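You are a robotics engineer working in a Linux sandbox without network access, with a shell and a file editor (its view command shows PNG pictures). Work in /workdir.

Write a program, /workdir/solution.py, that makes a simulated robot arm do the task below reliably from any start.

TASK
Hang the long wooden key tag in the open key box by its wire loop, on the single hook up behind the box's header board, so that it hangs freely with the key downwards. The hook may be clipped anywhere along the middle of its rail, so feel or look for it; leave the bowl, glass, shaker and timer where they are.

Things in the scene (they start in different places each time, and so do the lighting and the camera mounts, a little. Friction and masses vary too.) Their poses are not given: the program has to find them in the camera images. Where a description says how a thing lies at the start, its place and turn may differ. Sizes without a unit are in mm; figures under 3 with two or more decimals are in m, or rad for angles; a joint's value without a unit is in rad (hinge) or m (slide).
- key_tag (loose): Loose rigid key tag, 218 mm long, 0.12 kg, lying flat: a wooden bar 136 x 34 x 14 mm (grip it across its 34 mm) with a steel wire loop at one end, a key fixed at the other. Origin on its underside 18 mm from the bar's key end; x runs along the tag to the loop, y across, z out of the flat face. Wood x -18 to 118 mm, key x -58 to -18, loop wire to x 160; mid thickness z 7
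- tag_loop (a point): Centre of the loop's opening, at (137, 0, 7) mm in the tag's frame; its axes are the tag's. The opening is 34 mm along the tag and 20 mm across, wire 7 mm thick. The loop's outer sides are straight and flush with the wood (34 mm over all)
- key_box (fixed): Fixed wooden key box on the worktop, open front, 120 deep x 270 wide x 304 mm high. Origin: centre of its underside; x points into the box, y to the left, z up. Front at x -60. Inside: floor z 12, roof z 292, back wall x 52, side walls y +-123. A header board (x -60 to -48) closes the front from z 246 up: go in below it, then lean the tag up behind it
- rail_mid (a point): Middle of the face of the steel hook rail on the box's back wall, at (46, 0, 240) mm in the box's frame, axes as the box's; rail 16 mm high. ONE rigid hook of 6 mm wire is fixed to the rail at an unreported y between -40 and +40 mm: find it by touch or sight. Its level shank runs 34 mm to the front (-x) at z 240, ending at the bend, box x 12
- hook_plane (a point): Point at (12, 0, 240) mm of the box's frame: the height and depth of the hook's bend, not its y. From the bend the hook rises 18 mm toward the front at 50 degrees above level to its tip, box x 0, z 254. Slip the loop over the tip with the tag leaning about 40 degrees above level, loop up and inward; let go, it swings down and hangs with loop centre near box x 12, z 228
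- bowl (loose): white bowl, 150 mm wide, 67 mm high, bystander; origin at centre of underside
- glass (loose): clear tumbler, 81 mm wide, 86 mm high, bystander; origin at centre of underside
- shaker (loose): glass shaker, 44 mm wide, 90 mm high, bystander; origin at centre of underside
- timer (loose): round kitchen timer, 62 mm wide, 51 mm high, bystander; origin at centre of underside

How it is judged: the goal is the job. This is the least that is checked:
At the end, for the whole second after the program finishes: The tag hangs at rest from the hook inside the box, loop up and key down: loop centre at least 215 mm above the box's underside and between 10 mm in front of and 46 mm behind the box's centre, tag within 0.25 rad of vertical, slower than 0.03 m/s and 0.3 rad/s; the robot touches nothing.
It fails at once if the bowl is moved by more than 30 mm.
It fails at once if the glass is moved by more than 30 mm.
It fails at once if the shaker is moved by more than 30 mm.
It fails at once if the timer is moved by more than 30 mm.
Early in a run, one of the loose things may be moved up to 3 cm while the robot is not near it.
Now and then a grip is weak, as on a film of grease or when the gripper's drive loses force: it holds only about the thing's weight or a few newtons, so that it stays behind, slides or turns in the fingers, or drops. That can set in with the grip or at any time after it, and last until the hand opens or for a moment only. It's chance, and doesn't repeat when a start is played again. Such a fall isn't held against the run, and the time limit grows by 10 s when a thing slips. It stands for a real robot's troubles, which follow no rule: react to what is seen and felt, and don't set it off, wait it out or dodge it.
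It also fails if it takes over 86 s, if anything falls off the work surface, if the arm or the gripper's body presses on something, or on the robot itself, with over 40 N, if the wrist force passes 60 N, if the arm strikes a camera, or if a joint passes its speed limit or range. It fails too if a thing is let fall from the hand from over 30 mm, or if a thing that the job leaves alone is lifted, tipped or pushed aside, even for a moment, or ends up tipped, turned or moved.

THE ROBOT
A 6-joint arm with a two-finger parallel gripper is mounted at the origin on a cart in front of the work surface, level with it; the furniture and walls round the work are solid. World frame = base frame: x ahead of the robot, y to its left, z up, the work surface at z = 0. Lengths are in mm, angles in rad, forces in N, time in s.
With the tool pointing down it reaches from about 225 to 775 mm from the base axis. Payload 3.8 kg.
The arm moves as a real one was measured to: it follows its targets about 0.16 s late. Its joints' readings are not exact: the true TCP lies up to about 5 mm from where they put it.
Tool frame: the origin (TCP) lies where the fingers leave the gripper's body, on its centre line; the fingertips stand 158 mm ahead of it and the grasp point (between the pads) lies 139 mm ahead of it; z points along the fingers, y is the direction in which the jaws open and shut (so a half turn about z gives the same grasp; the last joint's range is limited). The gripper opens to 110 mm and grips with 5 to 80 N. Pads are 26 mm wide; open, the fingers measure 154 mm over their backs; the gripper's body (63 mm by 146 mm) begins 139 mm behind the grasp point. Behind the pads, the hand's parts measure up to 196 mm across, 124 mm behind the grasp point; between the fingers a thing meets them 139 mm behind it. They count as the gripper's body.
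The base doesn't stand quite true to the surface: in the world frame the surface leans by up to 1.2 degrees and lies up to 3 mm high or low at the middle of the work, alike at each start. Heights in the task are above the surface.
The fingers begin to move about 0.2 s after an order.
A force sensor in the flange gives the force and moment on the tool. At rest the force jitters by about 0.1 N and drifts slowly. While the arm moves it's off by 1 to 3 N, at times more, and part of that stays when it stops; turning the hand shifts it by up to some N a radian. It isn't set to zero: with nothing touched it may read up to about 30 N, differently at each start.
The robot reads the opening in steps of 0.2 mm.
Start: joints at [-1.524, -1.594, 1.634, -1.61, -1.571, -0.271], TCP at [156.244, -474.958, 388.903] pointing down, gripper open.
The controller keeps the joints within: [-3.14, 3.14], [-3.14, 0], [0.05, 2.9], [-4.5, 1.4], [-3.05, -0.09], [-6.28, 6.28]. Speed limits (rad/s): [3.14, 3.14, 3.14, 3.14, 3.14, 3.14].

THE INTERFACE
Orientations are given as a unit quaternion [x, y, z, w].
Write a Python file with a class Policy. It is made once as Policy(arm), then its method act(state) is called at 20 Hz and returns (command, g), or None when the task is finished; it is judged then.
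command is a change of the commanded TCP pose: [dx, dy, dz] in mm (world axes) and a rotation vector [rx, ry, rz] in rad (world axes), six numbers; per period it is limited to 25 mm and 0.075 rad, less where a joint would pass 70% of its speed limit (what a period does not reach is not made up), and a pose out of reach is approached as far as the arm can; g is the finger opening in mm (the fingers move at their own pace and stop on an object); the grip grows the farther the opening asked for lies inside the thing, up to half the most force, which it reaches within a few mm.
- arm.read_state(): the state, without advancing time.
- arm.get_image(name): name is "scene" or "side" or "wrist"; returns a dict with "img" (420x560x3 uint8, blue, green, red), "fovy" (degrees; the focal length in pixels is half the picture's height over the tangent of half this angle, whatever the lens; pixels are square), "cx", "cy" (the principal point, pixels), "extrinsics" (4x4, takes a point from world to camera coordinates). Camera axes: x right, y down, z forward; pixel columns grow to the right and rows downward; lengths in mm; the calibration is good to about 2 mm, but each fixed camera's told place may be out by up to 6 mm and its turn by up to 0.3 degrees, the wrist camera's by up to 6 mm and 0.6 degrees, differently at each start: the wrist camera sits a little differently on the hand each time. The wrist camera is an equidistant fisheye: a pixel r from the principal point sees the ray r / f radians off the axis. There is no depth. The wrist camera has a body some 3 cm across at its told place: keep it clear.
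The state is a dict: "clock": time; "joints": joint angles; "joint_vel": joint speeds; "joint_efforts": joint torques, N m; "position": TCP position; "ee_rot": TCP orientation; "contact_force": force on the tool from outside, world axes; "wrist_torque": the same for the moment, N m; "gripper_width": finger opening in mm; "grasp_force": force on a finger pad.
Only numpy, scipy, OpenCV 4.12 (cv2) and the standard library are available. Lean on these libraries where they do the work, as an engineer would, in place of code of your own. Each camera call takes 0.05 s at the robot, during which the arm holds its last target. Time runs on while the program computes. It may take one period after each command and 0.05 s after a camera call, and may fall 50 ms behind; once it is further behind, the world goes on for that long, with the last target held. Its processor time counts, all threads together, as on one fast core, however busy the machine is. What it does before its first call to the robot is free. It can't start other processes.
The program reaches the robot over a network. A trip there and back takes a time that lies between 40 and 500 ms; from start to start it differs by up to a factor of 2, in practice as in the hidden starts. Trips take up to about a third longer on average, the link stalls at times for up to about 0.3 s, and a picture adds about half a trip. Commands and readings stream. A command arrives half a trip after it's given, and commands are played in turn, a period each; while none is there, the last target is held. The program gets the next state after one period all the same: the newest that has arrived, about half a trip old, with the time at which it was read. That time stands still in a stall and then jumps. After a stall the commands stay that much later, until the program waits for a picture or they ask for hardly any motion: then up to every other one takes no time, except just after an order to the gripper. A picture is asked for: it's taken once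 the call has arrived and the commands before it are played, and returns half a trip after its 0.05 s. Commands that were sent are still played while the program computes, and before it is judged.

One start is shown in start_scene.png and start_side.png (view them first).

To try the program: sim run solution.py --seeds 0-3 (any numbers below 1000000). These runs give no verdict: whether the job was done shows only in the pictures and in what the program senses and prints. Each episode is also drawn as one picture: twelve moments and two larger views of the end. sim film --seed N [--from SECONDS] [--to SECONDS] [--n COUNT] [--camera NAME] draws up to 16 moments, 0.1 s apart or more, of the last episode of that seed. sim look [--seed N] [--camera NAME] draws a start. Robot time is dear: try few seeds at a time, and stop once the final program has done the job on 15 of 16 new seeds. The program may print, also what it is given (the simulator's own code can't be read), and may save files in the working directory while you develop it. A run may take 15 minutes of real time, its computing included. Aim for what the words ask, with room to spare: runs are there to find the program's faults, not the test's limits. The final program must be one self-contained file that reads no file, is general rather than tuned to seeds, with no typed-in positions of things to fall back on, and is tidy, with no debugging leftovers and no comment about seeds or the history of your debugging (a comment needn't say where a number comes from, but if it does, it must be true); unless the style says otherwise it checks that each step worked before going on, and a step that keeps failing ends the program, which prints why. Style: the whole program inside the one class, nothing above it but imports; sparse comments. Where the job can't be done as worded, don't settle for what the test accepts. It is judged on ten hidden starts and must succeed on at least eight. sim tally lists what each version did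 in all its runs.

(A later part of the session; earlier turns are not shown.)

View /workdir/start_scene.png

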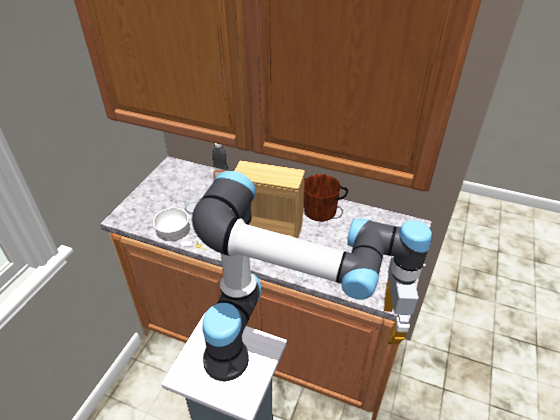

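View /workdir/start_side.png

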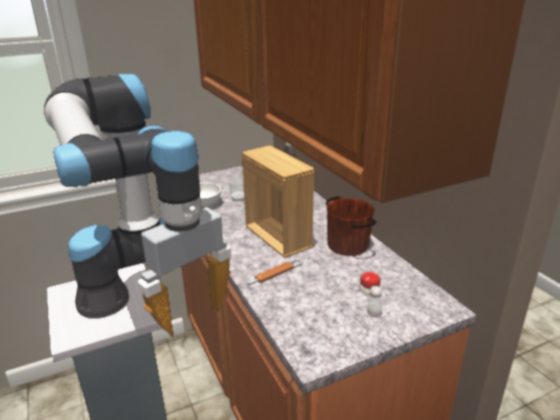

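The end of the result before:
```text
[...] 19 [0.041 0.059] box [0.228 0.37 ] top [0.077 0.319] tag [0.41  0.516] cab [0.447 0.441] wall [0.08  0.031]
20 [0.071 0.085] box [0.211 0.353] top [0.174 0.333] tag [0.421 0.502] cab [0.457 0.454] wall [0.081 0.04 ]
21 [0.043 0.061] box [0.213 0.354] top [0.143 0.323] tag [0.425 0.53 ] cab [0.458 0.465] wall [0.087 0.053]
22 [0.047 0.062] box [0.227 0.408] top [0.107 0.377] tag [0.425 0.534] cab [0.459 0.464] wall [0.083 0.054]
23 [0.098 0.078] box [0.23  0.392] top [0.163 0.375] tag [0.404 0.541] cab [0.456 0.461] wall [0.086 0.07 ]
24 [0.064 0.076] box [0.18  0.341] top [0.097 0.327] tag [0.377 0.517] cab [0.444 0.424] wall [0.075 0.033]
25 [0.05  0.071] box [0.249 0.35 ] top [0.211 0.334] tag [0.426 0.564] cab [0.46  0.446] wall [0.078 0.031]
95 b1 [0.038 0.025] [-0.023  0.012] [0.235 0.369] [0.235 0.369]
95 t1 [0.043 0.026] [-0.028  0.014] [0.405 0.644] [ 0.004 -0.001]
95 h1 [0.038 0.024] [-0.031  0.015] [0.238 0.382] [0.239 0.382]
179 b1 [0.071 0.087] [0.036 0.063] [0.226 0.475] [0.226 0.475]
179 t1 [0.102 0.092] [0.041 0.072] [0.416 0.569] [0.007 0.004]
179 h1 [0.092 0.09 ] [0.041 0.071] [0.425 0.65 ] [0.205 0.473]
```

```bash
cd /workdir; cat > solution.py <<'E'
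import itertools

import cv2
import numpy as np
from scipy.optimize import least_squares
from scipy.spatial.transform import Rotation


class Policy:
    """Finds the hook by sight, picks the tag up, threads its loop on, feels it seat and lets go."""

    class Failed(Exception):
        pass

    # The tag's frame here is at the middle of its wood, the box's at the centre of its underside.
    WOOD = np.array([[-68.0, -17, -7], [68, 17, 7]])
    LOOP = np.array([87.0, 0, 0])
    BOX = np.array([[-60.0, -135, 0], [60, 135, 304]])
    BOARDS = np.array([[[-60.0, -135, 0], [60, -123, 304]], [[-60, 123, 0], [60, 135, 304]],
                       [[52, -135, 0], [60, 135, 304]], [[-60, -135, 292], [60, 135, 304]],
                       [[-60, -135, 246], [-48, 135, 304]]])
    WALL_CABINETS = np.array([[[605.0, -490, 398], [1000, 900, 1200]]])
    LIMITS = np.array([[-3.0, -3.0, 0.2, -4.45, -2.9, -6.1], [3.0, -0.1, 2.86, 1.3, -0.25, 6.1]])
    FLANGE = np.array([[0.0, 1, 0], [0, 0, 1], [1, 0, 0]])
    GRASP = np.array([0.0, 0, 139])
    OPEN, SHUT = 70.0, 18.0
    LEAN = np.radians(55)

    def __init__(self, arm):
        self.arm = arm
        self.opening = 110.0
        self.held = None
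        self.box_red = 0.24
        self.steps = self.run()

    def act(self, state):
        self.state = state
        try:
            return next(self.steps), self.opening
        except self.Failed as why:
            print(f"Giving up: {why}")
        except StopIteration:
            print("The tag hangs on the hook.")
        return None

    # The job

    def run(self):
        self.target = self.tool()
        self.survey()
        yield from self.find_hook()
        tag = self.home
        for _ in range(5):
            if (yield from self.pick(tag)):
                yield from self.hang()
            if self.held is not None:
                yield from self.lay_down()
            elif (yield from self.hangs()):
                return
            tag = yield from self.search()
        raise self.Failed("the tag is still not on the hook after five picks")

    def survey(self):
        for _ in range(3):
            view = self.picture("side")
            self.box = self.spot_box(view)
            self.home = self.spot_tag(view)
            if self.box is not None and self.home is not None:
                self.home = self.pose((*self.home[:2, 3], 7), self.heading(self.home))
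                return
        raise self.Failed("the side camera does not show both the box and the tag")

    def find_hook(self):
        # With the camera under the hand it can look up behind the header.
        under = self.pose(yaw=np.pi)
        yield from self.travel(self.box @ self.hand((-135, 0, 170), 0.9) @ under)
        for height in (175, 160, 190):
            box = self.see_box((yield from self.look()), 15, 0.06)
            self.box = self.box if box is None else box
            yield from self.line(self.box @ self.hand((-45, 0, height), 1.22) @ under)
            view = yield from self.look()
            box = self.see_box(view, 8, 0.03)
            self.hook_y = None if box is None else self.see_hook(view, box)
            if self.hook_y is not None:
                self.box = box
                yield from self.line(box @ self.hand((-135, 0, 170), 0.9) @ under)
                return
        raise self.Failed("the hook cannot be made out on its rail")

    def pick(self, tag):
        self.opening = self.OPEN
        for _ in range(3):
            grasp = self.plan_grasp(tag)
            yield from self.travel(grasp @ self.pose((0, 0, -60)), fast=True)
            view = yield from self.look()
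            before, tag = tag, self.spot_tag(view)
            if tag is None:
                return False
            tag = self.loop_first(view, tag)
            if tag[:3, 0] @ before[:3, 0] > 0.9 and np.linalg.norm(tag[:3, 3] - before[:3, 3]) < 45:
                break
        else:
            return False
        grasp = self.plan_grasp(tag)
        above = grasp @ self.pose((0, 0, -50))
        yield from self.line(above)
        tip = self.apply(grasp, (0, 0, 158))
        floor = 12 if self.in_box(tip, 15) else 0
        short = np.clip((floor + 7 - tip[2]) / -grasp[2, 2] + 10 * np.hypot(*grasp[:2, 2]), 0, 40)
        yield from self.line(grasp @ self.pose((0, 0, -short)), 100)
        if short:
            yield from self.feel(grasp[:3, 2], short + 5, 1.5)
        self.opening = self.SHUT
        yield from self.await_fingers()
        self.held = np.linalg.inv(self.target) @ tag
        self.held[1, 3] = 0
        if self.gripping():
            yield from self.line(self.pose((0, 0, 22)) @ self.target, 80)
            if self.see_held((yield from self.look())) and self.gripping():
                ends = self.apply(self.target @ self.held, [(-109, 0, 0), (109, 0, 0)])
                depth = max(self.apply(np.linalg.inv(self.box), ends)[:, 0]) + 85
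                if any(self.in_box(end, 25) for end in ends):
                    yield from self.line(self.pose(-depth * self.box[:3, 0]) @ self.target, 100)
                return True
            yield from self.line(self.pose((0, 0, -20)) @ self.target, 50, 8)
        print("The tag did not come up with the hand.")
        yield from self.release()
        yield from self.line(above)
        return False

    def plan_grasp(self, tag):
        options = itertools.product((-4, -25, 20, -45, 45), np.radians((0, 12, -12, 25, -25, 40, -40, 55, -55)))
        for along, tilt in sorted(options, key=lambda o: abs(o[0]) + 120 * abs(o[1])):
            grasp = tag @ self.hand((along, 0, 0), tilt)
            way = np.array([grasp @ self.pose((0, 0, -back)) for back in (10, 35, 60)])
            if self.reachable(way) and self.clearance(way).min() > 12:
                return grasp
        raise self.Failed("the tag lies where the hand cannot get at it")

    def hang(self):
        for _ in range(3):
            if not self.workable():
                return
            if not (yield from self.travel(self.holding(-76, 190, self.LEAN))):
                return
            for _ in range(3):
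                view = yield from self.look()
                moved = self.shift_in_hand(view)
                if moved < 3 or not self.gripping():
                    break
            box = self.see_box(view, 10, 0.015)
            if box is None:
                raise self.Failed("the box cannot be made out from in front of it")
            self.box = box
            if moved > 3 or not self.workable():
                return
            if (yield from self.thread()):
                yield from self.release()
                yield from self.line(self.target @ self.pose((0, 0, -70)), 120)
                return
            if not self.gripping():
                return
            print("The loop did not go onto the hook.")

    def route(self):
        """Hand poses: under the header, over the hook's tip, down round its bend, and stood up."""
        stood = [self.holding(11, 243, lean) for lean in np.radians(np.arange(80, 54, -2.5))]
        usable = [T for T in stood if self.reachable(np.array([T, self.pose((0, 0, -28)) @ T]))]
        return [self.holding(*p, self.LEAN) for p in ((-52, 210), (-13, 265), (9, 243))] + usable[:1]

    def workable(self):
        way = np.array([self.holding(-76, 190, self.LEAN)] + self.route())
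        return len(way) == 5 and self.reachable(way) and self.clearance(way, False).min() > 6

    def thread(self):
        route = self.route()
        back = []
        for goal, speed in zip(route, (70, 60, 25, 50)):
            back.append(self.target)
            if not (yield from self.line(goal, speed, 7, turn=0.35)):
                break
            if goal is route[1] and self.shift_in_hand((yield from self.look())) > 5:
                break
        else:
            back.append(self.target)
            yield from self.line(self.pose((0, 0, -8)) @ self.target, 25, 7)
            felt = yield from self.feel(np.array([0.0, 0, -1]), 20, 0.0)
            seen = self.see_held((yield from self.look()))
            loop = self.apply(np.linalg.inv(self.box) @ self.target @ self.held, self.LOOP)
            if felt or (seen and abs(loop[2] - 228) < 6):
                return True
        for goal in reversed(back):
            yield from self.line(goal, 50, turn=0.35)
        return False

    def holding(self, x, z, lean):
        """The hand pose that puts the loop's centre at x, z in the box, in line with the hook."""
        tag = self.box @ self.pose((x, self.hook_y, z), pitch=-lean) @ self.pose(-self.LOOP)
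        return tag @ np.linalg.inv(self.held)

    def lay_down(self):
        if self.gripping():
            print("Laying the tag down to grip it afresh.")
            for share in (1.0, 0.75, 0.5, 0.25, 0.0):
                pitch = np.arctan2(self.held[2, 0], -self.held[0, 0])
                goal = self.home @ self.hand((-30, 0, 0), -share * pitch)
                ends = self.apply(goal @ self.held, [(-109, 0, 0), (109, 0, 0)])
                goal[2, 3] += 35 - min(ends[:, 2].min(), self.apply(goal, (0, 0, 158))[2])
                if self.reachable(goal[None]) and self.clearance(goal[None])[0] > 15:
                    break
            if (yield from self.travel(goal)):
                yield from self.line(self.pose((0, 0, -18)) @ self.target, 40, 6)
                yield from self.feel(np.array([0.0, 0, -1]), self.apply(self.target, (0, 0, 158))[2] + 5, 0.5)
        yield from self.release()
        yield from self.line(self.target @ self.pose((0, 0, -50)))

    def release(self):
        self.opening = self.OPEN
        self.held = None
        yield from self.await_fingers()

    def hangs(self):
        """Whether the tag is seen hanging from the hook; waits for it to stop swinging."""
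        if not self.in_box(self.apply(self.target, self.GRASP), 130):
            return False
        yield from self.travel(self.box @ self.hand((-90, self.hook_y, 135), 1.05))
        hanging = self.box @ self.pose((13, self.hook_y, 141), pitch=-np.pi / 2)
        seen = []
        for _ in range(20):
            view = yield from self.look()
            if self.sample(view["tag"], self.project(view, self.apply(hanging, [(x, 0, 7) for x in (0, 30, 55)]))).mean() < 0.5:
                return False
            tag, score = self.track(view, "tag", hanging, self.WOOD, (5, 5, 5, 0.2, 0.1, 0.05), (14, 6, 3))
            seen.append(self.project(view, self.apply(tag, [(-68, 0, 0)]))[0])
            if len(seen) >= 4 and score > 0.5 and np.ptp(seen[-4:], axis=0).max() < 1.0:
                return True
        raise self.Failed("the tag is on the hook but does not come to rest")

    def search(self):
        last = self.apply(self.target, self.GRASP)[1]
        for y in (last, self.box[1, 3], self.home[1, 3]):
            for name in ("wrist", "side", "scene"):
                tag = self.spot_tag((yield from self.look(name)))
                if tag is not None:
                    return tag
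            yield from self.travel(self.hand((440, y, 170), 0.35), fast=True)
        raise self.Failed("the tag is nowhere to be seen")

    # Motion

    def tool(self):
        T = np.eye(4)
        T[:3, :3] = Rotation.from_quat(self.state["ee_rot"]).as_matrix()
        T[:3, 3] = self.state["position"]
        return T

    def gripping(self):
        return 26 < self.state["gripper_width"] < 40

    def await_fingers(self):
        widths = []
        for _ in range(50):
            yield np.zeros(6)
            widths.append(self.state["gripper_width"])
            clamped = self.opening == self.SHUT and widths[-1] < 40 and len(widths) > 5 and np.ptp(widths[-5:]) < 0.3
            if clamped or abs(widths[-1] - self.opening) < 4:
                return

    def send(self, T):
        turn = Rotation.from_matrix(T[:3, :3] @ self.target[:3, :3].T).as_rotvec()
        step = np.r_[T[:3, 3] - self.target[:3, 3], turn]
        self.target = T
        return step

    def settle(self):
        for _ in range(30):
            off = np.linalg.inv(self.target) @ self.tool()
            if np.linalg.norm(off[:3, 3]) < 0.7 and np.abs(off[:3, :3] - np.eye(3)).max() < 0.002:
                return
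            yield np.zeros(6)
        self.target = self.tool()

    def follow(self, path, speed, turn, force=np.inf):
        """Runs along path(s), s from 0 to 1; stops short, giving False, on contact or a lost tag."""
        s = np.linspace(0, 1, 41)
        poses = path(s)
        turns = Rotation.from_matrix(poses[1:, :3, :3] @ poses[:-1, :3, :3].transpose(0, 2, 1)).magnitude()
        shifts = np.linalg.norm(np.diff(poses[:, :3, 3], axis=0), axis=1)
        swings = np.abs(np.diff(np.unwrap(self.ik(poses), axis=0), axis=0)).max(1)
        times = np.r_[0, np.cumsum(np.max([shifts / speed, turns / turn, swings / 1.7], axis=0) + 1e-6)]
        rate = np.convolve(np.ones(int(times[-1] * 20) + 1), np.ones(8))
        rest = self.state["contact_force"]
        carrying = self.held is not None and self.gripping()
        for T in path(np.interp(np.cumsum(rate) / rate.sum() * times[-1], times, s)):
            yield self.send(T)
            if np.linalg.norm(self.state["contact_force"] - rest) > force or (carrying and not self.gripping()):
                return False
        return True

    def line(self, goal, speed=250, force=np.inf, turn=0.9):
        start = self.target
        a, b = self.apply(start, self.GRASP), self.apply(goal, self.GRASP)
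        axis = Rotation.from_matrix(goal[:3, :3] @ start[:3, :3].T).as_rotvec()

        def path(s):
            T = np.tile(np.eye(4), (len(s), 1, 1))
            T[:, :3, :3] = Rotation.from_rotvec(np.outer(s, axis)).as_matrix() @ start[:3, :3]
            T[:, :3, 3] = a + np.outer(s, b - a) - T[:, :3, :3] @ self.GRASP
            return T

        return (yield from self.follow(path, speed, turn, force))

    def travel(self, goal, fast=False):
        """A joint move, bowed toward the base and upward as far as it takes to pass clear."""
        a, b = self.ik(np.array([self.target, goal]))
        a[5] += 2 * np.pi * np.round((self.state["joints"][5] - a[5]) / (2 * np.pi))
        middle = self.fk(((a + b) / 2)[None])[0]
        inward = -np.r_[middle[:2, 3], 0] / np.hypot(*middle[:2, 3])
        s = np.linspace(0, 1, 25)
        ends = self.clearance(np.array([self.target, goal])) - 1
        wanted = np.minimum(22, np.minimum(ends[0] + 60 * s, ends[1] + 60 * (1 - s)))
        best = (-np.inf, None)
        for pull, lift, bend in sorted(itertools.product((0, 25, 50, 80, 120), (0, 30, 70, 130), (0, 0.3, -0.3)),
                                       key=lambda o: o[0] + 0.6 * o[1] + 70 * abs(o[2])):
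            bow = self.ik((self.pose(pull * inward + (0, 0, lift)) @ middle)[None])[0] - (a + b) / 2
            bow[5] = 0
            bow[3] += bend

            def joints(s, bow=bow):
                return a + np.outer(s, b - a) + np.outer(np.sin(np.pi * s), bow)

            if self.within_limits(joints(s[1:])):
                spare = (self.clearance(self.fk(joints(s)), table=True) - wanted).min()
                best = max(best, (spare, joints), key=lambda o: o[0])
                if spare >= 0:
                    break
        if best[0] < -12:
            raise self.Failed("there is no clear way for the arm")
        pace = (400, 1.3) if self.held is None else (200, 0.7)
        return (yield from self.follow(lambda s: self.fk(best[1](s)), *pace))

    def feel(self, direction, distance, back_off):
        """Creeps along direction until something resists, then rests back_off short of it."""
        yield from self.settle()
        readings = []
        for _ in range(4):
            yield np.zeros(6)
            readings.append(self.state["contact_force"])
        rest, start, gone = np.mean(readings, axis=0), self.target, 0.0
        for _ in range(int(6 * distance) + 40):
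            reached = (self.state["position"] - start[:3, 3]) @ direction
            push = (rest - self.state["contact_force"]) @ direction
            if push > 3:
                gone = reached - 0.3 - back_off
                for _ in range(10):
                    yield self.send(self.pose(gone * direction) @ start)
                    push = max(push, (rest - self.state["contact_force"]) @ direction)
                if push > 5:
                    return True
            if reached > distance - 0.8:
                break
            gone = min(gone + 0.4, max(gone, reached + 2.4), distance)
            yield self.send(self.pose(gone * direction) @ start)
        return False

    # Geometry

    @staticmethod
    def pose(xyz=(0, 0, 0), yaw=0.0, pitch=0.0):
        c, s, cp, sp = np.cos(yaw), np.sin(yaw), np.cos(pitch), np.sin(pitch)
        return np.array([[c * cp, -s, c * sp, xyz[0]], [s * cp, c, s * sp, xyz[1]], [-sp, 0, cp, xyz[2]], [0, 0, 0, 1]])

    @staticmethod
    def apply(T, points):
        return np.asarray(points, float) @ T[:3, :3].T + T[:3, 3]

    @staticmethod
    def heading(T):
        return np.arctan2(T[1, 0], T[0, 0])

    def hand(self, point, lean):
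        """The hand with its grasp point at point, swung by lean from down toward +x, camera ahead."""
        return self.pose(point, pitch=np.pi - lean) @ self.pose(-self.GRASP)

    def in_box(self, point, margin):
        x, y, _ = self.apply(np.linalg.inv(self.box), point)
        return -60 - margin < x < 60 and abs(y) < 135

    def fk(self, q):
        upper, fore, wrist = (Rotation.from_euler("ZY", np.c_[q[:, 0], q[:, 1:n].sum(1)]).as_matrix() for n in (2, 3, 4))
        T = np.tile(np.eye(4), (len(q), 1, 1))
        T[:, :3, :3] = wrist @ Rotation.from_euler("ZY", np.c_[-q[:, 4], q[:, 5]]).as_matrix() @ self.FLANGE
        T[:, :3, 3] = ((0, 0, 162.5) + 425 * upper[..., 0] + 392.2 * fore[..., 0] + 133.3 * upper[..., 1]
                       - 99.7 * wrist[..., 2] + 183 * T[:, :3, 2])
        return T

    def ik(self, T):
        x, y, z = (T[:, :3, 3] - 183 * T[:, :3, 2]).T
        with np.errstate(invalid="ignore"):
            out = np.sqrt(x * x + y * y - 133.3 ** 2)
            q1 = np.arctan2(y, x) - np.arctan2(133.3, np.nan_to_num(out))
            local = Rotation.from_euler("z", -q1[:, None]).as_matrix() @ T[:, :3, :3] @ self.FLANGE.T
            pitch, bend, q6 = Rotation.from_matrix(local).as_euler("YZY").T
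            pitch = (pitch + 1.5 * np.pi) % (2 * np.pi) - 1.5 * np.pi
            r, h = out + 99.7 * np.sin(pitch), z + 99.7 * np.cos(pitch) - 162.5
            q3 = np.arccos((r * r + h * h - 425 ** 2 - 392.2 ** 2) / (2 * 425 * 392.2))
        q2 = -np.arctan2(h, r) - np.arctan2(392.2 * np.sin(q3), 425 + 392.2 * np.cos(q3))
        return np.c_[q1, q2, q3, pitch - q2 - q3, -bend, (q6 + 2.2) % (2 * np.pi) - 2.2]

    def within_limits(self, q):
        return bool(np.all((q > self.LIMITS[0]) & (q < self.LIMITS[1])))

    def reachable(self, poses):
        return self.within_limits(self.ik(poses))

    def clearance(self, poses, with_tag=True, table=False):
        """For each hand pose, the least distance of hand, wrist and held tag from what is solid."""
        jaw = max(self.opening, 34) / 2
        balls = [(0, side * (jaw + y), z, r) for side in (-1, 1)
                 for y, z, r in ((4, 150, 11), (6, 128, 14), (9, 100, 17), (13, 70, 21), (18, 40, 25), (20, 15, 27))]
        balls += [(0, y, z, 38) for y in (-48, 0, 48) for z in (-20, -50)]
        balls += [(-75, 0, -64, 24)] + [(0, 0, z, 48) for z in (-100, -150, -205)]
        if with_tag and self.held is not None:
            balls += [(*self.apply(self.held, (x, 0, 0)), 17) for x in range(-96, 97, 24)]
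        balls = np.array(balls)
        points = balls[:, :3] @ poses[:, :3, :3].transpose(0, 2, 1) + poses[:, None, :3, 3]
        gaps = [np.linalg.norm(np.maximum(0, np.maximum(lo - p, p - hi)), axis=-1) - balls[:, 3]
                for p, solids in ((self.apply(np.linalg.inv(self.box), points), self.BOARDS), (points, self.WALL_CABINETS))
                for lo, hi in solids]
        if table:
            height = points[..., 2] - balls[:, 3]
            floor = min(height[0].min(), height[-1].min(), 40) - 27
            gaps.append(height - floor)
        return np.min(gaps, axis=(0, 2))

    # Sight

    def look(self, name="wrist"):
        yield from self.settle()
        return self.picture(name)

    def picture(self, name):
        """A picture with maps of how much each pixel has the colour of box, tag and fingers."""
        view = dict(self.arm.get_image(name), fisheye=name == "wrist")
        self.state = self.arm.read_state()
        view["focal"] = view["img"].shape[0] / 2 / np.tan(np.radians(view["fovy"]) / 2)
        view["eye"] = np.linalg.inv(view["extrinsics"])
        view["img"] = img = view["img"].astype(np.float32)
        # Log colour ratios, taken against the picture's greys, don't change in shadow.
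        tint = np.diff(np.log(cv2.GaussianBlur(img, (3, 3), 0) + 4), axis=2)
        if view["fisheye"]:
            grey = np.median(tint[-25:-5, 200:360], axis=(0, 1)) + (0.015, 0.06)
        else:
            few = img[::4, ::4]
            low, high = few.min(2), few.max(2)
            grey = np.median(tint[::4, ::4][(low > 0.7 * high) & (low > 60) & (high < 250)], axis=0)
        yellow, red = (np.ascontiguousarray(tint[..., i] - np.float32(grey[i])) for i in (0, 1))

        def ramp(x, zero, one):
            return np.clip((x - zero) / (one - zero), 0, 1)

        view["red"], view["finger"] = red, ramp(yellow, 0.85, 1.1)
        wood = ramp(yellow, 0.13, 0.25) * (1 - view["finger"])
        view["box"] = wood * ramp(red, 0.39, 0.31)
        view["tag"] = wood * ramp(red, self.box_red + 0.03, self.box_red + 0.085) * ramp(red, 0.7, 0.58)
        return view

    def project(self, view, points):
        p = self.apply(view["extrinsics"], points)
        r = np.linalg.norm(p[..., :2], axis=-1, keepdims=True) + 1e-9
        scale = np.arctan2(r, p[..., 2:]) / r if view["fisheye"] else 1 / p[..., 2:]
        return p[..., :2] * scale * view["focal"] + (view["cx"], view["cy"])

    @staticmethod
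    def unproject(view, pixels):
        p = (pixels - (view["cx"], view["cy"])) / view["focal"]
        r = np.linalg.norm(p, axis=1, keepdims=True) + 1e-9
        return p * np.tan(r) / r if view["fisheye"] else p

    @staticmethod
    def sample(img, pixels):
        grid = pixels.astype(np.float32).reshape(-1, pixels.shape[-2], 2)
        return cv2.remap(img, grid, None, cv2.INTER_LINEAR).reshape(pixels.shape[:-1] + img.shape[2:])

    def blobs(self, view, colour, height, sizes):
        """Outlines of patches of a colour, as rays and as points at a height, by area there."""
        mask = cv2.morphologyEx((view[colour] > 0.5).astype(np.uint8), cv2.MORPH_OPEN, np.ones((3, 3)))
        for contour in cv2.findContours(mask, cv2.RETR_EXTERNAL, cv2.CHAIN_APPROX_NONE)[0]:
            if len(contour) < 30:
                continue
            rays = self.unproject(view, contour[::len(contour) // 60 + 1, 0])
            way = np.c_[rays, np.ones(len(rays))] @ view["eye"][:3, :3].T
            if way[:, 2].max() < -0.1:
                points = view["eye"][:2, 3] + way[:, :2] * (height - view["eye"][2, 3]) / way[:, 2:]
                if sizes[0] < cv2.contourArea(points.astype(np.float32)) < sizes[1]:
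                    yield rays, points

    def fit_outline(self, view, rays, block, place, guess):
        corners = np.array(list(itertools.product(*block.T)))

        def gaps(x):
            p = self.apply(view["extrinsics"] @ place(x), corners)
            p = p[:, :2] / p[:, 2:]
            hull = p[cv2.convexHull(p.astype(np.float32), returnPoints=False).ravel()]
            normals = (np.roll(hull, -1, axis=0) - hull)[:, ::-1] * (1, -1)
            normals /= np.linalg.norm(normals, axis=1, keepdims=True) + 1e-12
            return (rays @ normals.T - (normals * hull).sum(1)).max(1) * view["focal"] + 0.5

        scale = [1, 1, 0.01, 0.01][:len(guess)]
        return place(least_squares(gaps, guess, x_scale=scale, loss="soft_l1", max_nfev=15).x)

    def silhouette(self, view, T, block):
        """Points along those edges of a block that make its outline, and the edges' directions."""
        eye = self.apply(np.linalg.inv(T), view["eye"][:3, 3])
        facing = np.array([eye < block[0], eye > block[1]])
        points, directions = [], []
        for k, a, b in itertools.product(range(3), (0, 1), (0, 1)):
            i, j = (k + 1) % 3, (k + 2) % 3
            if facing[a, i] != facing[b, j]:
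                along = np.linspace(block[0, k] + 5, block[1, k] - 5, int(2 * np.sqrt(block[1, k] - block[0, k])))
                axes = np.eye(3)
                points.append(np.outer(along, axes[k]) + block[a, i] * axes[i] + block[b, j] * axes[j])
                directions.append(np.tile(axes[k], (len(along), 1)))
        return np.vstack(points), np.vstack(directions)

    def track(self, view, colour, prior, block, spread, reaches):
        """Fits a block's pose to the edges of its colour; also gives the share of its outline that agrees."""
        def place(x):
            T = np.eye(4)
            T[:3, :3], T[:3, 3] = Rotation.from_rotvec(x[3:] * spread[3:]).as_matrix(), x[:3] * spread[:3]
            return prior @ T

        x = np.zeros(6)
        for reach in reaches:
            T = place(x)
            points, directions = self.silhouette(view, T, block)
            uv = self.project(view, self.apply(T, points))
            out = (self.project(view, self.apply(T, points + directions)) - uv)[:, ::-1] * (1, -1)
            out /= np.linalg.norm(out, axis=1, keepdims=True) + 1e-9
            out *= np.sign(((uv - self.project(view, self.apply(T, block.mean(0)))) * out).sum(1))[:, None]
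            offsets = np.arange(-reach - 3, reach + 4.0)
            profile = self.sample(view[colour], uv[:, None] + offsets[:, None] * out[:, None])
            steps = cv2.filter2D(profile, -1, np.array([[1, 1, 1, 0, -1, -1, -1]]) / 3)[:, 3:-3]
            found = uv + offsets[3:-3][(steps - 0.004 * np.abs(offsets[3:-3])).argmax(1), None] * out
            across = found[:, None] + np.arange(-3, 3.1, 0.5)[:, None] * out[:, None]
            bottom = 365 if view["fisheye"] else 414
            visible = np.all((found > 5) & (found < (554, bottom)), axis=1) & (self.sample(view["finger"], across).max(1) < 0.5)
            good = visible & (steps.max(1) > 0.6)
            if good.sum() < 12:
                return prior, 0.0
            colours = self.sample(view["img"], across[good])
            inner, outer = colours[:, :2].mean(1, keepdims=True), colours[:, -2:].mean(1, keepdims=True)
            mix = ((colours - outer) * (inner - outer)).sum(2) / (((inner - outer) ** 2).sum(2) + 1e-6)
            points, out = points[good], out[good]
            found = found[good] + (np.clip(mix[:, 2:-2], 0, 1).sum(1) * 0.5 - 2.25)[:, None] * out

            def misses(x):
                return ((self.project(view, self.apply(place(x), points)) - found) * out).sum(1)

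            def residuals(x):
                return np.r_[np.arcsinh(misses(x) / (0.3 * reach)) * 0.3 * reach, x]

            x = least_squares(residuals, x, max_nfev=8).x
        return place(x), (np.abs(misses(x)) < 1.5).sum() / visible.sum()

    def spot_box(self, view):
        fits = [(None, 0.55)]
        for rays, points in self.blobs(view, "box", 150, (30000, 400000)):
            box = self.fit_outline(view, rays, self.BOX, lambda x: self.pose((x[0], x[1], 0), x[2]), [*points.mean(0), 0])
            fits.append(self.track(view, "box", box, self.BOX, (20, 20, 3, 0.01, 0.01, 0.1), (6, 3)))
        box = max(fits, key=lambda fit: fit[1])[0]
        if box is not None:
            self.learn_colour(view, box)
            return self.pose((*box[:2, 3], 0), self.heading(box))

    def learn_colour(self, view, box):
        uv = self.project(view, self.apply(box, list(itertools.product([0], range(-100, 101, 10), range(40, 201, 20)))))
        self.box_red = float(np.median(self.sample(view["red"], uv)[self.sample(view["box"], uv) > 0.5]))

    def see_box(self, view, shift, turn):
        box, score = self.track(view, "box", self.box, self.BOX, (shift, shift, 8, 0.012, 0.012, turn), (28, 10, 4, 3))
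        if score > 0.55:
            self.learn_colour(view, box)
            return box

    def see_hook(self, view, box):
        """The hook's y, from its rising end, which shows against the wood above the rail."""
        ys, zs = np.arange(-58, 58.1, 0.5), np.arange(215, 270, 0.5)
        grid = np.stack(np.broadcast_arrays(2.0, ys, zs[:, None]), axis=-1)
        steel = 1 - self.sample(view["box"], self.project(view, self.apply(box, grid)))
        top = np.flatnonzero(np.diff((steel.mean(1) > 0.6).astype(int)) < 0)
        if not len(top):
            return None
        column = steel[top[0] + 12:top[0] + 28].mean(0)
        match = np.convolve(column, np.r_[-np.ones(6), np.zeros(3), np.ones(11), np.zeros(3), -np.ones(6)] / 11, "same")
        peak = match.argmax()
        if match[peak] < 0.5 or abs(ys[peak]) > 46:
            return None
        near = slice(peak - 11, peak + 12)
        return float(np.average(ys[near], weights=column[near]))

    def spot_tag(self, view):
        """The pose of the tag lying flat or propped up at one end, whichever way round."""
        def place(x):
            return self.pose((x[0], x[1], 7 + 105 * abs(np.sin(x[3]))), x[2], x[3])

        fits = [(None, 0.6)]
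        for rays, points in self.blobs(view, "tag", 10, (2500, 25000)):
            centre, axis = points.mean(0), np.linalg.svd(points - points.mean(0), full_matrices=False)[2][0]
            guess = [*centre, np.arctan(axis[1] / axis[0])]
            flat = self.fit_outline(view, rays, self.WOOD, lambda x: place([*x, 0]), guess)
            fits.append(self.track(view, "tag", flat, self.WOOD, (10, 10, 3, 0.01, 0.02, 0.1), (5, 3)))
            if fits[-1][1] < 0.9:
                for pitch in (-0.5, 0.5):
                    propped = self.fit_outline(view, rays, self.WOOD, place, guess + [pitch])
                    tag, score = self.track(view, "tag", propped, self.WOOD, (10, 10, 5, 0.05, 0.1, 0.1), (5, 3))
                    fits.append((tag, score - 0.1))
        return max(fits, key=lambda fit: fit[1])[0]

    def loop_first(self, view, tag):
        """The tag's pose with x toward the end that has two steel bars, less red than what is round them."""
        def bars(T):
            grid = list(itertools.product((-13.5, 13.5, -23, 0, 23), range(73, 98, 2)))
            uv = self.project(view, self.apply(T, [(x, y, 1) for y, x in grid]))
            red = np.median(self.sample(view["red"], uv).reshape(5, -1), axis=1)
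            return np.median(red[2:]) - red[:2].max() + 0.5 * (red[3] - red[2:].max())

        return max(tag, tag @ self.pose(yaw=np.pi), key=bars)

    def see_held(self, view):
        """Updates the tag's pose in the hand, where it can slide and turn between the pads."""
        tool, spread = self.tool(), (10, 5, 3, 0.02, 0.1, 0.05)
        tag, score = self.track(view, "tag", tool @ self.held, self.WOOD, spread, (14, 5, 3))
        if score < 0.75:
            ring = [(x, side * 17, 7) for x in range(-60, 61, 20) for side in (-1, 1)] + [(x, y, 7) for x in (-68, 68) for y in (-8, -3, 3, 8)]
            ring = np.array(ring, float)
            inward = np.where(np.abs(ring) >= (68, 17, 99), -4 * np.sign(ring), 0)
            guesses = [tool @ self.pose((0, self.held[1, 3], depth), pitch=pitch) @ self.pose((slide, 0, 0))
                       for depth in (140, 152) for pitch in np.pi + np.arange(-1.1, 1.11, 0.1) for slide in range(-66, 67, 6)]
            points = np.array([self.apply(T, np.r_[ring + inward, ring - inward]) for T in guesses])
            inside = self.sample(view["tag"], self.project(view, points))
            guess = guesses[(inside[:, :len(ring)] - inside[:, len(ring):]).sum(1).argmax()]
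            tag, score = self.track(view, "tag", guess, self.WOOD, spread, (14, 5, 3))
        if score >= 0.65:
            self.held = np.linalg.inv(tool) @ tag
        return score >= 0.65

    def shift_in_hand(self, view):
        before = self.apply(self.held, self.LOOP)
        if not (self.gripping() and self.see_held(view)):
            return np.inf
        return np.linalg.norm(self.apply(self.held, self.LOOP) - before)
E
cat > off.py <<'E'
import pickle,numpy as np,cv2,time
from solution import Policy
from scipy.spatial.transform import Rotation as Rot
np.set_printoptions(precision=2,suppress=True,linewidth=170)
class A:
    def get_image(s,n): return {k:s.v[k] for k in ('img','fovy','cx','cy','extrinsics')}
    def read_state(s): return s.v['state']
def mk():
    return Policy(A())
def view(p,v,name='wrist'):
    p.arm.v=v; return p.picture(name)
def six(T): return None if T is None else np.r_[T[:3,3],Rot.from_matrix(T[:3,:3]).as_euler('ZYX',degrees=True)]
def draw(p,v,items):
    im=cv2.resize(v['img'].astype('u1'),None,fx=2,fy=2,interpolation=cv2.INTER_CUBIC)
    for P,c in items:
        for u in p.project(v,P): cv2.circle(im,tuple(int(a) for a in np.round((u*2+.5)*4)),4,c,-1,cv2.LINE_AA,2)
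    return im
def sil(p,v,T,b): return p.apply(T,p.silhouette(v,T,b)[0])
def boxm(p,v,B,y=0): return [(sil(p,v,B,p.BOX),(0,255,0)),(p.apply(B,[(x,yy,246) for x in(-60,) for yy in range(-120,121,15)]+[(46,yy,z) for z in (232,248) for yy in range(-80,81,20)]),(255,255,0)),(p.apply(B,[(0,y,254),(12,y,240)]),(0,0,255))]
def tagm(p,v,T): return [(sil(p,v,T,p.WOOD),(255,0,0)),(p.apply(T,[(87,0,0),(106.5,0,0),(87,13.5,0),(87,-13.5,0)]),(0,0,255))]
if __name__=='__main__':
  o=[]
  for n in ['95','179']:
    d=pickle.load(open(f'd/p2_{n}.pkl','rb'));p=mk()
    tr=p.track
    def tk(*a):
        t=time.time();r=tr(*a);print('   track',a[1],'%.2f %.3fs'%(r[1],time.time()-t));return r
    p.track=tk
    t=time.time();v=view(p,d['side'],'side');print('pic',time.time()-t);p.box=p.spot_box(v);T=p.spot_tag(v);print(six(p.box),six(T),time.time()-t,p.box_red)
    for k in ['b0','b1','b2']:
        v=view(p,d[k]);p.box=p.see_box(v,10,.05);y=p.see_hook(v,p.box);print(k,six(p.box),y,p.box_red)
        if k=='b1':o.append(draw(p,v,boxm(p,v,p.box,y)))
    for k in ['t1','t2','t3']:
        v=view(p,d[k]);T=p.spot_tag(v)
        if T is not None: T=p.loop_first(v,T)
        print(k,six(T))
        if k=='t1':o.append(draw(p,v,tagm(p,v,T)));T1=T
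    p.held=np.linalg.inv(d['t3']['tool'])@T1
    for k in ['t3','h0','h1','h2']:
        v=view(p,d[k]);t=time.time();print(k,p.see_held(v),six(p.pose(pitch=np.pi)@p.held),p.apply(p.held,p.LOOP),time.time()-t)
        if k in('h1','h2'): B=p.see_box(v,10,.015);print(six(B),p.apply(B,(0,y,254)))
        if k=='h1':o.append(draw(p,v,boxm(p,v,B,y)+tagm(p,v,p.tool()@p.held)))
  cv2.imwrite('m.png',np.vstack([np.hstack(o[0:3:2]),np.hstack(o[3:6:2])]))
E
python3 off.py
```

View /workdir/m.png

```text
pic 0.03841090202331543
   track box 0.99 0.038s
   track box 0.00 0.002s
   track box 0.00 0.002s
   track box 0.00 0.002s
   track tag 0.52 0.040s
   track tag 0.29 0.032s
   track tag 0.61 0.040s
   track tag 0.95 0.036s
[630.79 100.29   0.   -11.59   0.     0.  ] [ 513.59 -242.98    4.25   12.85    2.22   -0.14] 0.398939847946167 0.25594183802604675
   track box 0.94 0.066s
b0 [628.35  84.8   -0.66 -11.46  -0.56  -0.92] None 0.24404452741146088
   track box 0.93 0.053s
b1 [626.71  85.65   0.5  -11.49  -0.96  -0.92] 32.96817571754285 0.23946653306484222
   track box 0.91 0.088s
b2 [626.79  85.73   0.72 -11.46  -1.    -0.93] 32.754131092994285 0.2402253895998001
   track tag 0.91 0.051s
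t1 [ 511.19 -266.01    3.77    8.41    0.44    0.07]
   track tag 1.00 0.043s
t2 [ 510.87 -266.18    4.98    8.6    -0.28   -0.09]
   track tag 1.00 0.040s
t3 [ 510.5  -264.28    5.04    8.59   -0.2    -0.1 ]
   track tag 0.98 0.074s
t3 True [  -3.65  -19.19 -168.     -1.59   -0.36   -0.25] [-83.31 -21.61 167.45] 0.07488298416137695
   track tag 0.63 0.069s
   track tag 0.78 0.073s
h0 True [  23.02  -19.2  -179.41   -2.36   46.14   -2.02] [-83.24 -21.68 242.14] 0.2390589714050293
   track tag 0.00 0.002s
   track tag 0.00 0.002s
h1 False [  23.02  -19.2  -179.41   -2.36   46.14   -2.02] [-83.24 -21.68 242.14] 0.1018974781036377
   track box 1.00 0.067s
[622.65  86.35  -8.48 -10.83  -0.67  -0.51] [626.32 121.29 245.2 ]
   track tag 0.00 0.002s
   track tag 0.00 0.002s
h2 False [  23.02  -19.2  -179.41   -2.36   46.14   -2.02] [-83.24 -21.68 242.14] 0.10044574737548828
   track box 0.98 0.079s
[622.26  86.65  -6.36 -11.    -0.6   -0.47] [626.32 121.37 247.35]
pic 0.03414726257324219
   track box 1.00 0.034s
   track tag 1.00 0.035s
[628.85 184.87   0.     9.54   0.     0.  ] [ 509.14 -249.77    4.16    9.71    2.06   -0.2 ] 0.13458800315856934 0.21985657513141632
   track box 0.96 0.069s
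b0 [624.96 177.86  -0.55  10.56  -0.6   -0.59] None 0.19900445640087128
   track box 0.80 0.047s
b1 [623.21 177.53   0.99   9.52  -0.57  -0.8 ] -6.04725783796118 0.19861195981502533
   track box 0.86 0.045s
b2 [623.07 176.92   0.15  10.23  -0.55  -0.87] -5.690395774816585 0.19781413674354553
   track tag 0.99 0.025s
t1 [ 520.94 -254.93    5.22    5.96   -0.76    0.  ]
   track tag 1.00 0.021s
t2 [ 521.03 -255.02    5.52    5.85   -0.81   -0.02]
   track tag 1.00 0.021s
t3 [ 520.86 -246.71    5.84    3.77   -0.98   -0.05]
   track tag 0.87 0.037s
t3 True [  14.04    3.43 -151.72   -3.37   -4.15   -0.22] [-100.66   -1.67  145.43] 0.03714752197265625
   track tag 1.00 0.031s
h0 True [  15.25    3.1  -154.8    -3.66    1.09   -0.08] [-102.06   -2.44  156.46] 0.03169989585876465
   track tag 1.00 0.030s
h1 True [  15.35    3.19 -152.89   -3.5    -0.11   -0.31] [-102.19   -2.12  152.72] 0.031178712844848633
   track box 0.92 0.046s
[618.16 186.64  -4.59  10.06  -0.34  -0.65] [617.16 183.63 249.45]
   track tag 1.00 0.029s
h2 True [  15.49    3.1  -151.35   -3.51   -1.56   -0.44] [-102.3    -2.22  148.99] 0.029570341110229492
   track box 0.92 0.061s
[618.06 185.94  -7.02  10.43  -0.28  -0.73] [617.3  183.3  247.03]
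```

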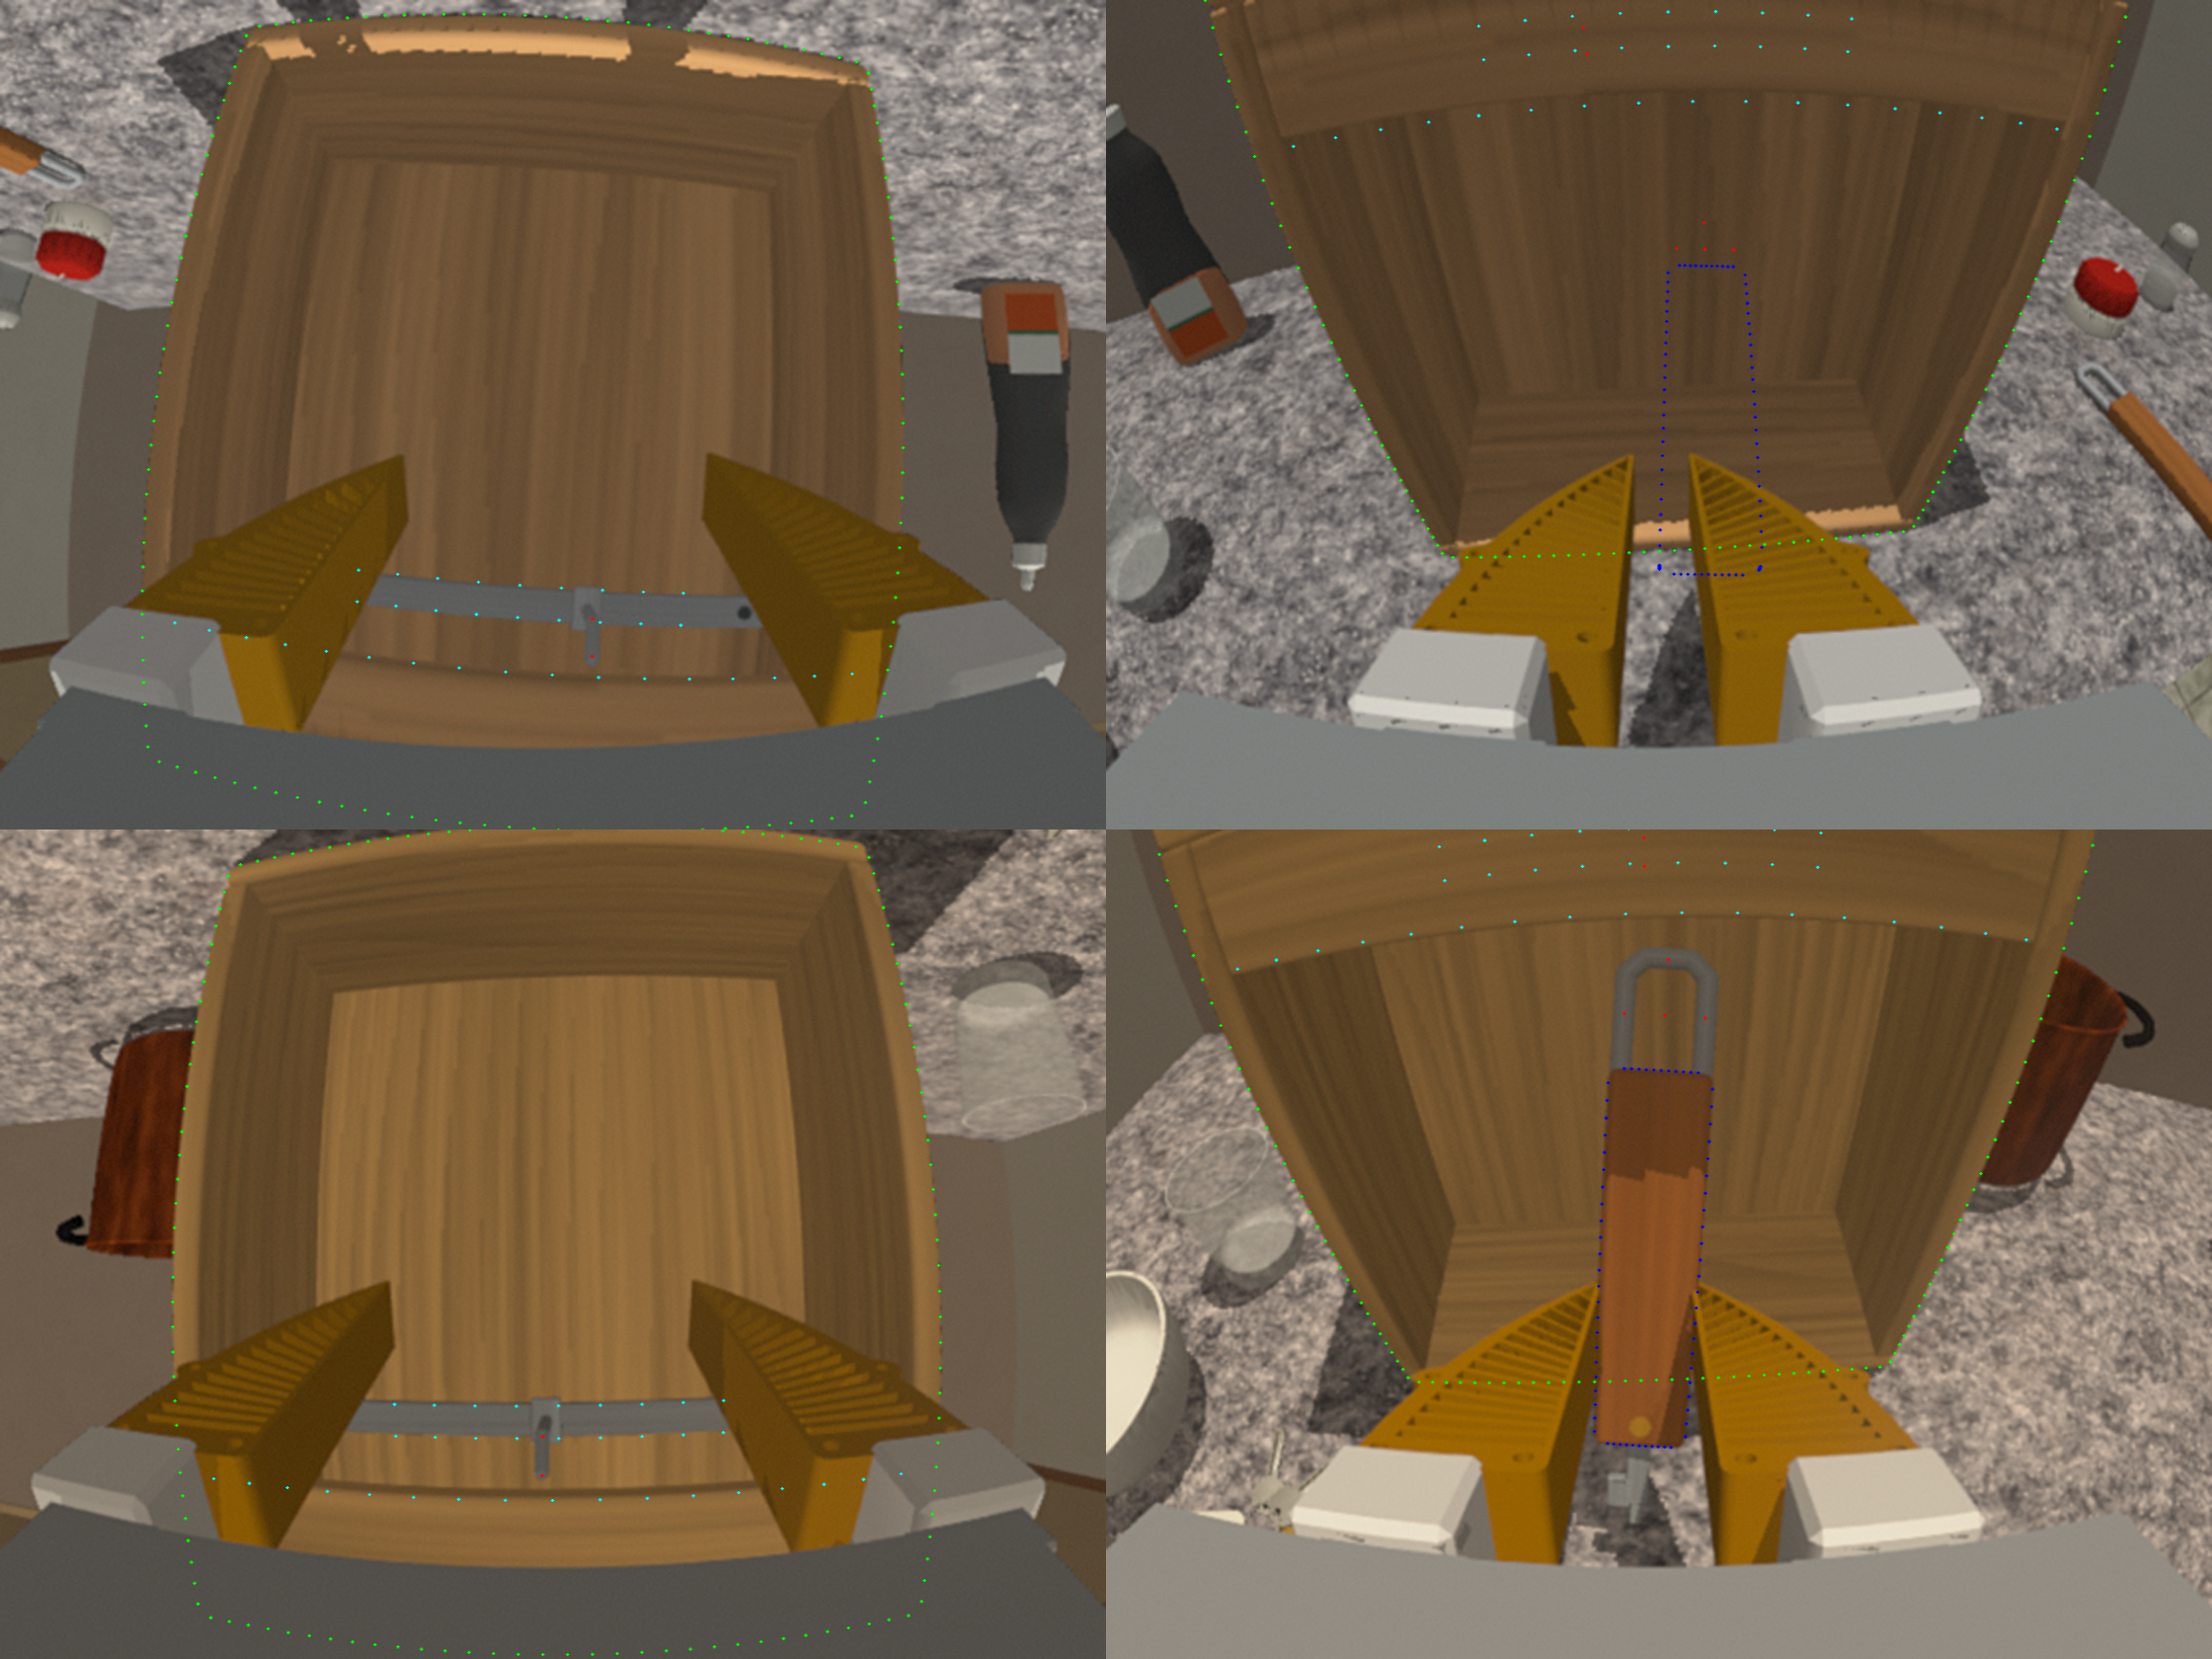

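```bash
cd /workdir; python3 - <<'E'
s=open('solution.py').read()
old=s[s.index('            colours = self.sample(view["img"], across[good])'):s.index('            def misses(x)')]
new='''            colours = self.sample(view["img"], across[good])
            pure = np.stack([colours[:, :2].mean(1), colours[:, -2:].mean(1)], axis=1)
            parts = np.clip(colours[:, 2:-2] @ np.linalg.pinv(pure), 1e-3, None)
            points, out = points[good], out[good]
            found = found[good] + ((parts[..., 0] / parts.sum(2)).sum(1) * 0.5 - 2.25)[:, None] * out

'''
open('s2.py','w').write(s.replace(old,new))
E
sed 's/from solution/from s2/' off.py > off2.py; python3 off2.py | grep -v track
```

```text
pic 0.02753281593322754
[626.55  93.92   0.   -11.82   0.     0.  ] [ 514.37 -240.95    3.93   14.19    2.63   -0.27] 0.2829458713531494 0.2560308575630188
b0 [628.26  84.93   0.93 -11.43  -0.48  -0.94] None 0.2447231411933899
b1 [626.58  85.84   1.6  -11.58  -0.88  -0.87] 33.05916383424863 0.23929354548454285
b2 [626.64  85.96   1.84 -11.52  -0.95  -0.86] 32.879391092480375 0.2398708164691925
t1 [ 511.02 -266.      2.87    8.45    0.78   -0.11]
t2 [ 510.64 -266.26    4.21    8.62    0.05   -0.2 ]
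t3 [ 510.29 -264.36    4.38    8.61    0.04   -0.17]
t3 True [  -3.86  -19.27 -169.07   -1.61    0.36   -0.46] [-83.1  -21.72 169.62] 0.04275345802307129
h0 True [  23.6   -19.37 -190.73   -2.58   47.15   -1.89] [-82.71 -22.04 254.51] 0.13562512397766113
h1 False [  23.6   -19.37 -190.73   -2.58   47.15   -1.89] [-82.71 -22.04 254.51] 0.06229567527770996
[622.72  86.47  -6.17 -10.85  -0.68  -0.48] [626.38 121.43 247.52]
h2 False [  23.6   -19.37 -190.73   -2.58   47.15   -1.89] [-82.71 -22.04 254.51] 0.09122681617736816
[622.5   86.59  -6.16 -10.95  -0.64  -0.48] [626.36 121.51 247.54]
pic 0.023720264434814453
[627.44 182.11   0.     9.46   0.     0.  ] [ 509.33 -248.25    4.01   10.48    2.34   -0.27] 0.1014091968536377 0.219848170876503
b0 [625.23 177.83  -1.07  10.45  -0.66  -0.6 ] None 0.1988658457994461
b1 [623.4  176.98  -0.47  10.23  -0.69  -0.87] -5.754089377313733 0.198431134223938
b2 [623.32 176.99   0.02  10.27  -0.76  -0.83] -5.496198605133467 0.19779840111732483
t1 [ 520.83 -254.93    3.9     5.84    0.02    0.02]
t2 [ 520.8  -255.04    4.6     5.81    0.23    0.02]
t3 [ 520.56 -246.72    4.58    3.69    0.35    0.  ]
t3 True [  15.1     3.37 -154.13   -3.56    0.6    -0.01] [-101.93   -2.03  155.05] 0.03471207618713379
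h0 True [  15.11    3.33 -154.43   -3.59    1.19   -0.02] [-101.92   -2.12  156.23] 0.03380942344665527
h1 True [  15.11    3.28 -153.9    -3.59    0.53   -0.01] [-101.94   -2.16  154.71] 0.02542710304260254
[618.48 186.45  -5.21  10.08  -0.39  -0.7 ] [617.18 183.81 248.83]
h2 True [  15.18    3.23 -153.8    -3.53    0.57   -0.08] [-102.01   -2.13  154.67] 0.02599954605102539
[618.35 186.03  -6.82  10.3   -0.36  -0.74] [617.2  183.55 247.22]
```

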